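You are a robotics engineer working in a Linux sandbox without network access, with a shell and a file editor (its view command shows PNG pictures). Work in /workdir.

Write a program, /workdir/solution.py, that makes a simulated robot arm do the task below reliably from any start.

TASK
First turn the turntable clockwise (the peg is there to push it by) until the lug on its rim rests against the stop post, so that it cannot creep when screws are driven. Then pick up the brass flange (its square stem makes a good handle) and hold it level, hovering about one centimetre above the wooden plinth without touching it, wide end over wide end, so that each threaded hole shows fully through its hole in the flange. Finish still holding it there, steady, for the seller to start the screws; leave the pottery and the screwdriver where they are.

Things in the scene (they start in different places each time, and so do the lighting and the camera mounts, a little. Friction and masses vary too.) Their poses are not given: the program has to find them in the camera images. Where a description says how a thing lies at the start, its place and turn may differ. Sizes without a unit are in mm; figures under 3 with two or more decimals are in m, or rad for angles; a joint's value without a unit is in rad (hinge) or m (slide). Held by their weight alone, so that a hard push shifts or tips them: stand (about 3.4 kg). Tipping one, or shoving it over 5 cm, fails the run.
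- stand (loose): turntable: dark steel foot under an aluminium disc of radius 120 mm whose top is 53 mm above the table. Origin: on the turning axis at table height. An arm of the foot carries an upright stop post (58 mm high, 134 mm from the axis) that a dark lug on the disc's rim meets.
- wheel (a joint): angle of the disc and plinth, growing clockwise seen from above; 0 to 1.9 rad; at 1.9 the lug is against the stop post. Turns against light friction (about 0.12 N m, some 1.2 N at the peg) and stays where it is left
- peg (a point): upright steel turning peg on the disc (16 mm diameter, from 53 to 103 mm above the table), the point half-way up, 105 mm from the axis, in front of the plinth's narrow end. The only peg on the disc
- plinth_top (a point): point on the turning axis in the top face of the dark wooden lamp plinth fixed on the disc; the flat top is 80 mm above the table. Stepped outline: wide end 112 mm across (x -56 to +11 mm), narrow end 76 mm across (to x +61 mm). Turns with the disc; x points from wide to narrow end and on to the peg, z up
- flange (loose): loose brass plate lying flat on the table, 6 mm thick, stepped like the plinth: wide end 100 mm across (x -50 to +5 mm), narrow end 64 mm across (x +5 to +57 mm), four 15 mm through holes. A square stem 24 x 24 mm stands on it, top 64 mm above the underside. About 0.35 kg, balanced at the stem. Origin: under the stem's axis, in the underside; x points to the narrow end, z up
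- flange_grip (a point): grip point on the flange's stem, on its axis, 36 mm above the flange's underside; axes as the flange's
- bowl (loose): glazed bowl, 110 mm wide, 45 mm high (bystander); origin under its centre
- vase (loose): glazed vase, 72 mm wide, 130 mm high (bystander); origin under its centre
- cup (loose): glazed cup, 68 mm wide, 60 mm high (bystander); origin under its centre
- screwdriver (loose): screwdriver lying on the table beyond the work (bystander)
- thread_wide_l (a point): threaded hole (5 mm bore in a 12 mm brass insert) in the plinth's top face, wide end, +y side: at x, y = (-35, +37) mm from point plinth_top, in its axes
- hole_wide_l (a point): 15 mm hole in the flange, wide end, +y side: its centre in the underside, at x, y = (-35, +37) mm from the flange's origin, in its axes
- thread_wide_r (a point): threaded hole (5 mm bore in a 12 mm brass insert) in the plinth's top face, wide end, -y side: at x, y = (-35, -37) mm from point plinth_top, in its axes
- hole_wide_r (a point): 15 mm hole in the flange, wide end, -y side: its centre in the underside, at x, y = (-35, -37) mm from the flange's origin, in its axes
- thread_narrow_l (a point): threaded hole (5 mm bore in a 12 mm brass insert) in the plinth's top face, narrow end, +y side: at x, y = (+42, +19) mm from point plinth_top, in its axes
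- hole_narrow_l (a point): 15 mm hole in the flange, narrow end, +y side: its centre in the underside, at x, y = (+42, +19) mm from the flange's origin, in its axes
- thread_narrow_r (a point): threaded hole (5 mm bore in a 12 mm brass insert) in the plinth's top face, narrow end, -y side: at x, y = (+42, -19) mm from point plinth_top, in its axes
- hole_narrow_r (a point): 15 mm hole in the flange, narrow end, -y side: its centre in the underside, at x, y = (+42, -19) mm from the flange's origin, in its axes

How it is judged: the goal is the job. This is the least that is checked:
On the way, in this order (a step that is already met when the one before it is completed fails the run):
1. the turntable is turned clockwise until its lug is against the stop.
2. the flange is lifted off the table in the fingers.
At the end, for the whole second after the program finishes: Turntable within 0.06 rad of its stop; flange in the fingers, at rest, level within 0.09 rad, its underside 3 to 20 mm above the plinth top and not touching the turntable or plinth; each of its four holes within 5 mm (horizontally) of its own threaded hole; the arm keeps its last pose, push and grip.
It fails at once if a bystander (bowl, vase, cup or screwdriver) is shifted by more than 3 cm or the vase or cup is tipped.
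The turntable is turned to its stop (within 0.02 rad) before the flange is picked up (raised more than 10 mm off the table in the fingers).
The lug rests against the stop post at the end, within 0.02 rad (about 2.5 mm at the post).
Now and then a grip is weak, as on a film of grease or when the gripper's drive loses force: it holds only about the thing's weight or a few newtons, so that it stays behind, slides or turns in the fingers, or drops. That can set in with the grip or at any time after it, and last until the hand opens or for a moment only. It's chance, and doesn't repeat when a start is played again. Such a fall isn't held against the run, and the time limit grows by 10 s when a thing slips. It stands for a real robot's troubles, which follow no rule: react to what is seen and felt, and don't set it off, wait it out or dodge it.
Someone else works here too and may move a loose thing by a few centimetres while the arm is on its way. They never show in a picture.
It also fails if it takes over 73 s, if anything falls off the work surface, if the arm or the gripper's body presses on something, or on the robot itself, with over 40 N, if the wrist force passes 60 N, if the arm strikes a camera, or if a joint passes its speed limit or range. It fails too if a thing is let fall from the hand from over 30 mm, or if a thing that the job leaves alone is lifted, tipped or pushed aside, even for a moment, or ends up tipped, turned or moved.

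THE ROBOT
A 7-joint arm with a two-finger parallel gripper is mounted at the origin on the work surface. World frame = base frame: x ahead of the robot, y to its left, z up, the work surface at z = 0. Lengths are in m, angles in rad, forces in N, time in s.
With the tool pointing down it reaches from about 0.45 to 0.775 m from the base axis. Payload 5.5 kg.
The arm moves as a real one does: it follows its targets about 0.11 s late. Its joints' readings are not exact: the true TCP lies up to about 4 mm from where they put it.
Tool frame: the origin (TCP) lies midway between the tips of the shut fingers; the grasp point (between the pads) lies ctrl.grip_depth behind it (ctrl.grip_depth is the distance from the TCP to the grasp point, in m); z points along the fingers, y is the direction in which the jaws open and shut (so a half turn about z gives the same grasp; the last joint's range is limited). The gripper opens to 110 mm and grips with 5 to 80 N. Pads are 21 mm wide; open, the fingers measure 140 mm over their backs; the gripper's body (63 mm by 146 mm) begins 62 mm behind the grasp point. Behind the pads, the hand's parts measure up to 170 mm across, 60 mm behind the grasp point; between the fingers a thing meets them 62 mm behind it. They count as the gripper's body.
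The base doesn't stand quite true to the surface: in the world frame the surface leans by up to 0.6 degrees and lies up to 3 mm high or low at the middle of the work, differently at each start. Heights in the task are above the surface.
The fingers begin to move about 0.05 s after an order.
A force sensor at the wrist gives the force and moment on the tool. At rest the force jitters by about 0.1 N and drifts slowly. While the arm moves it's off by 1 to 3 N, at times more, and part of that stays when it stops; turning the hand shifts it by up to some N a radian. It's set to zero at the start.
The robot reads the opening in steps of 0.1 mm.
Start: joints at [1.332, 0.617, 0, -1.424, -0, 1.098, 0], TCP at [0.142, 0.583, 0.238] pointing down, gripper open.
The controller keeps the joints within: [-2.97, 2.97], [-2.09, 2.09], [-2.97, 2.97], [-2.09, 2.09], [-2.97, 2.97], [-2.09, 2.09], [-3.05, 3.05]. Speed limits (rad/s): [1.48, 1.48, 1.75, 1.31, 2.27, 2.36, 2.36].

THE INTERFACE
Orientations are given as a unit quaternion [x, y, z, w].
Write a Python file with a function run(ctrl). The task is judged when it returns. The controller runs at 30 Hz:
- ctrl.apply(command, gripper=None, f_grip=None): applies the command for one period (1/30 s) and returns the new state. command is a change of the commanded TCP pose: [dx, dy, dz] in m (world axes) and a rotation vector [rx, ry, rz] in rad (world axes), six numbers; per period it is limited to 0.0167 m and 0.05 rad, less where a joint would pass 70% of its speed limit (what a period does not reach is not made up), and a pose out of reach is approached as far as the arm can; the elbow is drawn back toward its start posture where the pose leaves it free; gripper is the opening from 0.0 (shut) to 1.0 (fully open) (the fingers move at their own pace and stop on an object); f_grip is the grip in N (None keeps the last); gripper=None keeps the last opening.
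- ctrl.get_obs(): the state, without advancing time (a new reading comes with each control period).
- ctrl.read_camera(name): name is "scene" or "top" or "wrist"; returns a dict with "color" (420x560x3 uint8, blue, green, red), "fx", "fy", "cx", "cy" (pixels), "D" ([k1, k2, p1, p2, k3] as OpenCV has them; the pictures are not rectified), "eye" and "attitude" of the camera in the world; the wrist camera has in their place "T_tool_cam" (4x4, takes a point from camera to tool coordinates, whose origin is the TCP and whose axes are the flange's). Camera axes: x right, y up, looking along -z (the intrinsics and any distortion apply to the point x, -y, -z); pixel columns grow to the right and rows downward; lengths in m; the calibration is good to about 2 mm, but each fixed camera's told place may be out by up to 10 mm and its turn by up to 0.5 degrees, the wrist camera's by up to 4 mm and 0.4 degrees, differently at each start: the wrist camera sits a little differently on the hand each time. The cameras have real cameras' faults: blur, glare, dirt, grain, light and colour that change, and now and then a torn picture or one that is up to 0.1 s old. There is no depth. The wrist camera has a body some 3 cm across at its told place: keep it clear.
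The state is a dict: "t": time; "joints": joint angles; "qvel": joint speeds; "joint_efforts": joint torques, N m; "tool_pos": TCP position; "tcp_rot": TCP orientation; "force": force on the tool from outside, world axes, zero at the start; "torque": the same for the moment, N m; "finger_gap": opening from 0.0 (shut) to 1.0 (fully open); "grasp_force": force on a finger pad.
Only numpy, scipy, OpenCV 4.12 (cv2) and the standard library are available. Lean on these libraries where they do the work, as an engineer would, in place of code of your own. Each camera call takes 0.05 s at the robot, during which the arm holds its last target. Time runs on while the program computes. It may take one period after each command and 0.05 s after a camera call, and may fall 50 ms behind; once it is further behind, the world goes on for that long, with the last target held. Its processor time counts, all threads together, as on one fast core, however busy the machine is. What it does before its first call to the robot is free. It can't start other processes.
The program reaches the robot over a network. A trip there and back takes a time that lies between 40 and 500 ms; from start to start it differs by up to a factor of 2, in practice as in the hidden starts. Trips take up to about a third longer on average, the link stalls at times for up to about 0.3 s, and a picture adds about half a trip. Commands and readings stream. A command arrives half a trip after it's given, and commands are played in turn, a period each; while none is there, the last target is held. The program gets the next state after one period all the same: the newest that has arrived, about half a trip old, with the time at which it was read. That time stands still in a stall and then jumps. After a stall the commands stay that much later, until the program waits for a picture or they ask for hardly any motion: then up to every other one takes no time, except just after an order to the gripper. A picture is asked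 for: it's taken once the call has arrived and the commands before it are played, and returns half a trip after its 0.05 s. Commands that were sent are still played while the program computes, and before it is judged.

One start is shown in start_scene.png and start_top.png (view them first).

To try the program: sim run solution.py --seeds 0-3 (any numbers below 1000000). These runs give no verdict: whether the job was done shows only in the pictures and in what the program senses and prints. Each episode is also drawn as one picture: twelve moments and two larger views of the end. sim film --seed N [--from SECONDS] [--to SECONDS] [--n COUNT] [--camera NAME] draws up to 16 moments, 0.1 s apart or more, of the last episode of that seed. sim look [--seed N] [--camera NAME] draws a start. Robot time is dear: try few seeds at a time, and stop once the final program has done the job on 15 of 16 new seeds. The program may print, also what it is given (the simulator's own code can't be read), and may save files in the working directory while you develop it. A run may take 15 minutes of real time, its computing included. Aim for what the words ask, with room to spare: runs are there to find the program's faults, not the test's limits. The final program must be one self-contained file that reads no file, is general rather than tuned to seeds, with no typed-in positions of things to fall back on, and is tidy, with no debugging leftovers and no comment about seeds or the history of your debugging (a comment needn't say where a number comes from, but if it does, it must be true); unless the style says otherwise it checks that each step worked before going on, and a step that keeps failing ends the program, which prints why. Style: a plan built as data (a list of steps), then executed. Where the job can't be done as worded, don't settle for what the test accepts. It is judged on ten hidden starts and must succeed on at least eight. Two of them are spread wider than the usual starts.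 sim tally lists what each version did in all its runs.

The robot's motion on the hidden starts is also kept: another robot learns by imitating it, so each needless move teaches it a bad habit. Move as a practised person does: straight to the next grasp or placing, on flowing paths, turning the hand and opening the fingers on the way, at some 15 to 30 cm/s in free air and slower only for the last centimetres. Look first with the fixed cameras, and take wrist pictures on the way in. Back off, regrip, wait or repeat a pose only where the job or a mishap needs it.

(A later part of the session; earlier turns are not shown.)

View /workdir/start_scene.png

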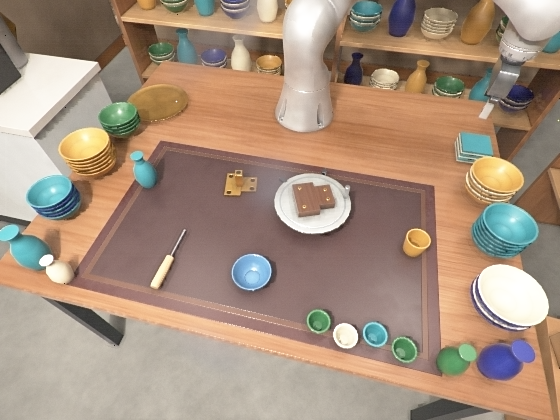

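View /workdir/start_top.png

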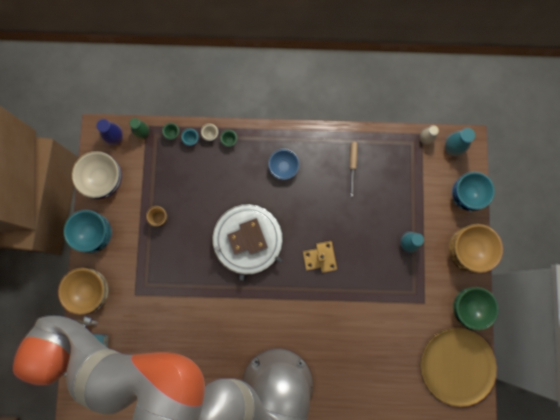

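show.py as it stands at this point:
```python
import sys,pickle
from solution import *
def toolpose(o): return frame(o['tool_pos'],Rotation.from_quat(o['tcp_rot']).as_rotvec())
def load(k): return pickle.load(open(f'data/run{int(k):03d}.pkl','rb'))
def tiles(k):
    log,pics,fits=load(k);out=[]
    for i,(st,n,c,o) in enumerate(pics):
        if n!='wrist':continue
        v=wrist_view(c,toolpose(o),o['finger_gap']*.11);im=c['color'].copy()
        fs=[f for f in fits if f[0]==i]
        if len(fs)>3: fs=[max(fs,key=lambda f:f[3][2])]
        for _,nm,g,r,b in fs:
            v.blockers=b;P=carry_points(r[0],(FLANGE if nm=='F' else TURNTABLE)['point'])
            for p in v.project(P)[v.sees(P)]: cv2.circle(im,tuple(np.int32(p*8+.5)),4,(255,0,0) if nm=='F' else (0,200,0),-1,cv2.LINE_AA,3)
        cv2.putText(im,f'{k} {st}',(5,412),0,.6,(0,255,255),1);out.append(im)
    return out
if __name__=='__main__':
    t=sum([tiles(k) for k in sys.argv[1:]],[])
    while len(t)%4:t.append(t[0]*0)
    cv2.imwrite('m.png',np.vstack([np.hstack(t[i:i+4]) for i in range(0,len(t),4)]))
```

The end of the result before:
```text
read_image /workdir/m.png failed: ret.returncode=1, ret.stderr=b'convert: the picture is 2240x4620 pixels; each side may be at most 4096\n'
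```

```bash
cd /workdir; sed -i 's/t=sum(\[tiles(k) for k in sys.argv\[1:\]\],\[\])/import os;t=sum([tiles(k)[:int(os.environ.get("N",8))] for k in sys.argv[1:]],[])/' show.py; N=4 python3 show.py 3 4 5 6
```

View /workdir/m.png

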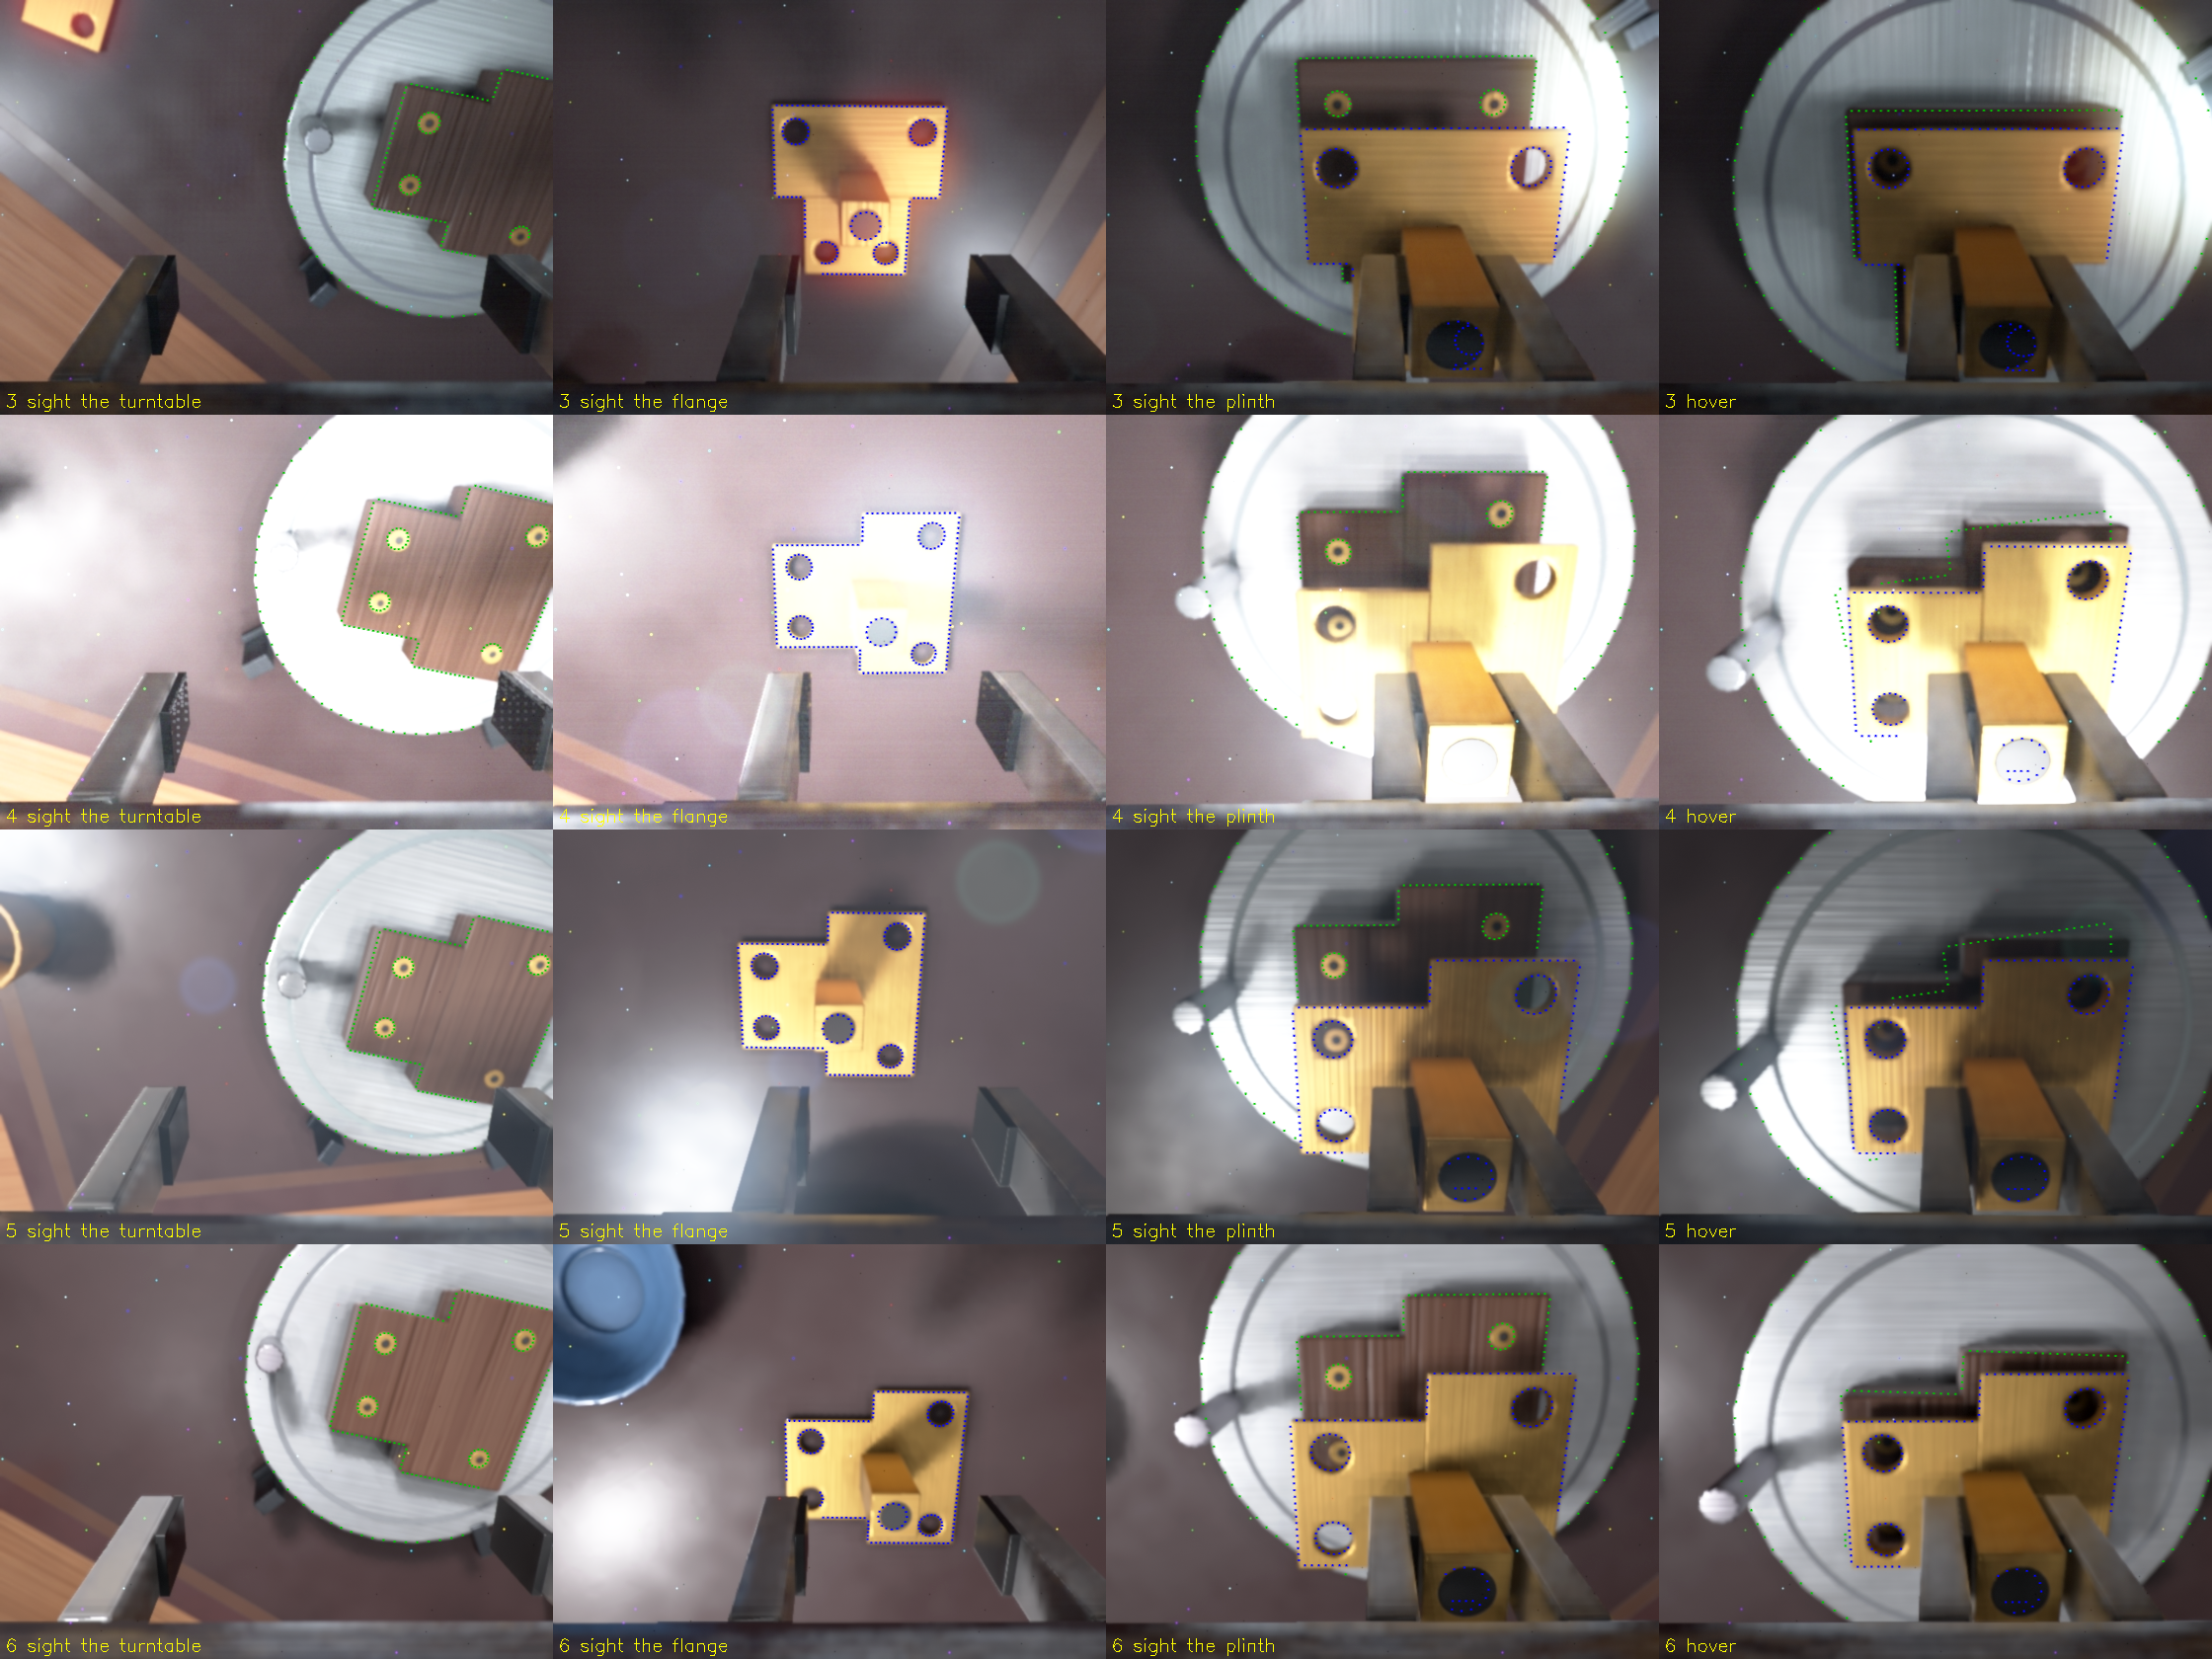

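```bash
cd /workdir; cat > res.py <<'E'
from show import *
np.set_printoptions(precision=2,suppress=True,linewidth=220)
for k in sys.argv[1:]:
    log,pics,fits=load(k);seen=set()
    for i,nm,g,r,b in fits:
        st,n,c,o=pics[i]
        if n!='wrist' or (st,nm) in seen: continue
        seen.add((st,nm))
        v=wrist_view(c,toolpose(o),o['finger_gap']*.11);v.blockers=b
        m=FLANGE if nm=='F' else TURNTABLE;pose=r[0]
        P=carry_points(pose,m['point']);px=v.project(P)
        ac=v.project(carry_points(pose,m['point']+MM*m['normal']))-px;sc=np.linalg.norm(ac,axis=1);ac/=sc[:,None]
        foot=((v.project(carry_points(pose,m['point']-m['wall'][:,None]*UP))-px)*ac).sum(1)
        ok=v.sees(P,[(pose,*(FLANGE_BOXES[2]+[[-MM,-MM,0],[MM,MM,-MM]]))] if nm=='F' else [])
        off,s=v._find_edges(m,px,ac,8);ok&=s>3
        z=m['point'][:,2];n0=(m['wall']>0.02).sum() if nm=='T' else np.argmax(z>.05);idx=np.arange(len(m))
        cl={'out':(idx<n0)&(foot<1),'outW':(idx<n0)&(foot>=1.5)}
        if nm=='T': cl.update(rim=z<0,ins=(idx>=n0)&(z==0))
        else: cl.update(dot=z>.05,hole=(idx>=n0)&(z<.05)&(foot<1),holeW=(idx>=n0)&(z<.05)&(foot>=1.5))
        print(k,st[:18].ljust(18),nm,'z%.1f px/mm %.1f'%(pose[2,3]*1e3,np.median(sc)),' '.join('%s %d %s%s|'%(a,(q&ok).sum(),np.percentile(off[q&ok],[25,50,75]),' f%.1f'%np.median(foot[q&ok]) if 'W' in a else '') for a,q in cl.items() if (q&ok).sum()>3))
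E
python3 res.py 3 4 5 6
python3 -c "
from show import *
t=[]
for k in (3,4,5,6):
    p=[x for x in load(k)[1] if x[1]=='wrist']
    t.append(cv2.resize(p[2][2]['color'][30:400,160:500],None,fx=2.6,fy=2.6,interpolation=cv2.INTER_CUBIC))
cv2.imwrite('m.png',np.vstack([np.hstack(t[:2]),np.hstack(t[2:])]))"
```

View /workdir/m.png

```text
3 sight the turntabl T z81.3 px/mm 1.7 out 40 [-0.21 -0.02  0.31]| outW 31 [-3.84 -2.68 -1.82] f12.5| rim 38 [-0.34 -0.    0.29]| ins 42 [-0.49 -0.02  0.57]|
3 sight the flange   F z5.5 px/mm 1.7 out 96 [-0.04  0.18  0.43]| dot 16 [-2.44 -1.43 -0.29]| hole 35 [-1.45 -0.84 -0.34]| holeW 26 [-0.53 -0.23 -0.06] f2.6|
3 sight the plinth   F z124.3 px/mm 2.5 out 44 [-0.53 -0.41 -0.32]| outW 33 [-2.09 -1.39 -0.67] f2.4| dot 10 [-3.04 -1.76 -0.89]| hole 21 [-1.4  -0.95 -0.28]| holeW 18 [-3.28 -1.78 -0.85] f4.2|
3 sight the plinth   T z80.7 px/mm 2.0 out 61 [-0.17  0.06  0.28]| rim 48 [-0.46 -0.02  0.68]| ins 32 [-1.26 -0.1   0.79]|
3 hover              F z92.5 px/mm 2.5 out 45 [-1.04 -0.92 -0.79]| outW 33 [-1.33 -0.57 -0.01] f2.5| dot 10 [-3.38 -2.11 -1.64]| hole 21 [-2.29 -1.1  -0.55]| holeW 18 [-3.04 -1.44  0.06] f4.3|
3 hover              T z80.7 px/mm 2.2 out 37 [0.15 0.21 0.35]| outW 37 [1.93 2.18 2.61] f6.7| rim 41 [-0.53 -0.17  0.26]|
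4 sight the turntabl T z83.8 px/mm 1.7 out 71 [-0.79 -0.57 -0.28]| outW 33 [-3.99  7.61  7.92] f9.9| rim 40 [0.32 0.68 1.05]| ins 56 [-1.23  0.1   1.71]|
4 sight the flange   F z7.2 px/mm 1.7 out 116 [0.99 1.19 1.49]| outW 17 [1.65 1.73 1.81] f1.7| dot 16 [-0.89 -0.11  0.93]| hole 47 [0.42 0.78 1.18]| holeW 30 [1.75 2.   2.36] f2.6|
4 sight the plinth   F z124.9 px/mm 2.5 out 38 [-0.34 -0.02  0.24]| outW 41 [1.39 2.63 3.  ] f2.5| dot 5 [-0.71  1.14  1.9 ]| hole 21 [-0.43 -0.03  0.16]| holeW 26 [-0.64 -0.26  0.02] f5.3|
4 sight the plinth   T z84.0 px/mm 2.0 out 43 [-0.65 -0.26  0.04]| outW 22 [1.81 3.69 3.88] f4.3| rim 44 [-0.29  0.63  1.58]| ins 32 [-0.3  -0.02  0.66]|
4 hover              F z95.4 px/mm 2.5 out 45 [-0.37  0.02  0.2 ]| outW 41 [2.34 3.15 4.19] f2.5| dot 11 [-3.76 -2.5  -0.41]| hole 29 [-0.24  0.15  0.7 ]| holeW 26 [-0.68 -0.27  0.01] f5.3|
4 hover              T z84.6 px/mm 2.2 out 11 [-6.48 -4.88 -0.18]| outW 21 [-5.98 -0.95  2.31] f7.6| rim 41 [-0.55 -0.03  0.46]|
4 look the plinth ov F z194.9 px/mm 2.5 out 46 [0.05 0.16 0.3 ]| outW 41 [-0.61  1.16  1.71] f2.4| dot 5 [-0.    0.05  0.99]| hole 28 [-1.73 -1.12  0.05]| holeW 26 [-1.09 -0.46  0.03] f5.3|
4 look the plinth ov T z83.2 px/mm 1.6 out 87 [-0.4  -0.17 -0.08]| outW 9 [1.33 1.79 1.89] f2.0| rim 26 [-0.18  0.15  1.16]| ins 48 [-0.12  0.18  0.99]|
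5 sight the turntabl T z79.5 px/mm 1.6 out 64 [-0.14 -0.04  0.24]| outW 33 [-2.98 -2.44  1.38] f10.4| rim 42 [-0.26 -0.03  0.38]| ins 48 [-0.56  0.32  1.08]|
5 sight the flange   F z1.9 px/mm 1.7 out 115 [0.18 0.4  0.76]| dot 16 [-2.55 -0.99 -0.13]| hole 48 [-0.45 -0.12  0.49]| holeW 28 [-0.08  0.33  0.47] f2.4|
5 sight the plinth   F z123.7 px/mm 2.5 out 46 [-1.27 -1.2  -1.1 ]| outW 41 [0.95 1.05 2.53] f2.5| dot 12 [-4.62 -4.14 -3.09]| hole 29 [-1.97 -1.38 -1.05]| holeW 26 [-2.09 -1.36  0.  ] f5.4|
5 sight the plinth   T z79.2 px/mm 2.0 out 38 [0.22 0.33 0.43]| outW 17 [-0.07  0.17  0.37] f4.2| rim 43 [-0.81 -0.27  1.12]| ins 32 [-0.64  0.16  1.26]|
5 hover              F z90.5 px/mm 2.5 out 46 [-1.44 -1.19 -1.02]| outW 41 [1.21 1.37 1.94] f2.5| dot 12 [-4.74 -4.04 -2.22]| hole 29 [-1.85 -1.45 -1.04]| holeW 24 [-1.93 -1.42  0.23] f5.1|
5 hover              T z79.7 px/mm 2.2 out 8 [-7.11 -6.23 -4.61]| outW 13 [-3.97 -1.02  3.03] f7.7| rim 36 [-0.77 -0.12  0.56]|
5 look the plinth ov F z189.6 px/mm 2.5 out 46 [-1.22 -1.02 -0.87]| outW 41 [-0.01  0.05  1.25] f2.5| dot 12 [-5.14 -4.34 -2.2 ]| hole 29 [-1.9  -1.52 -1.19]| holeW 26 [-1.29 -0.43 -0.11] f5.4|
5 look the plinth ov T z80.4 px/mm 1.6 out 80 [-0.42 -0.24 -0.13]| outW 8 [-1.06 -0.92  0.23] f2.0| rim 26 [-1.76 -1.12  0.08]| ins 48 [-0.21  0.17  0.62]|
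6 sight the turntabl T z77.4 px/mm 1.7 out 93 [-0.21  0.02  0.16]| outW 33 [0.83 0.93 1.11] f8.1| rim 38 [-0.41 -0.16  0.17]| ins 64 [-0.67  0.07  0.79]|
6 sight the flange   F z3.0 px/mm 1.6 out 74 [0.12 0.19 0.38]| outW 35 [0.69 0.78 0.89] f2.0| dot 16 [-3.18 -1.14  0.62]| hole 37 [-0.41 -0.2   0.15]| holeW 24 [0.12 0.4  0.96] f3.2|
6 sight the plinth   F z120.6 px/mm 2.5 out 47 [-0.35 -0.24  0.03]| outW 41 [-1.02 -0.53 -0.03] f2.4| dot 11 [-6.68 -4.46 -1.25]| hole 30 [-1.2  -0.5  -0.28]| holeW 27 [-2.5  -2.02 -1.48] f5.2|
6 sight the plinth   T z79.2 px/mm 2.0 out 45 [-0.76  0.51  0.76]| outW 22 [-1.12 -0.34 -0.  ] f4.0| rim 43 [-1.01 -0.47  0.24]| ins 32 [-0.79 -0.11  0.62]|
6 hover              F z90.5 px/mm 2.5 out 47 [-0.35 -0.27 -0.12]| outW 41 [0.48 0.59 0.9 ] f2.4| dot 11 [-6.93 -5.22 -2.85]| hole 30 [-0.81 -0.49 -0.14]| holeW 27 [-1.26 -0.89  4.41] f5.2|
6 hover              T z78.7 px/mm 2.2 out 7 [-4.92 -2.27 -0.96]| outW 43 [-2.34 -0.07  1.94] f5.8| rim 40 [-0.37  0.37  0.67]|
6 look the plinth ov F z189.8 px/mm 2.5 out 47 [-0.77 -0.62 -0.39]| outW 41 [-0.07  0.01  0.06] f2.5| dot 11 [-7.14 -5.31 -2.82]| hole 30 [-2.36 -1.98 -1.08]| holeW 27 [-1.33 -0.84 -0.15] f5.3|
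6 look the plinth ov T z79.9 px/mm 1.6 out 80 [-0.52 -0.37 -0.12]| outW 8 [-0.84 -0.75 -0.58] f1.9| rim 26 [-2.56  0.22  0.83]| ins 48 [-0.41 -0.1   0.38]|
```

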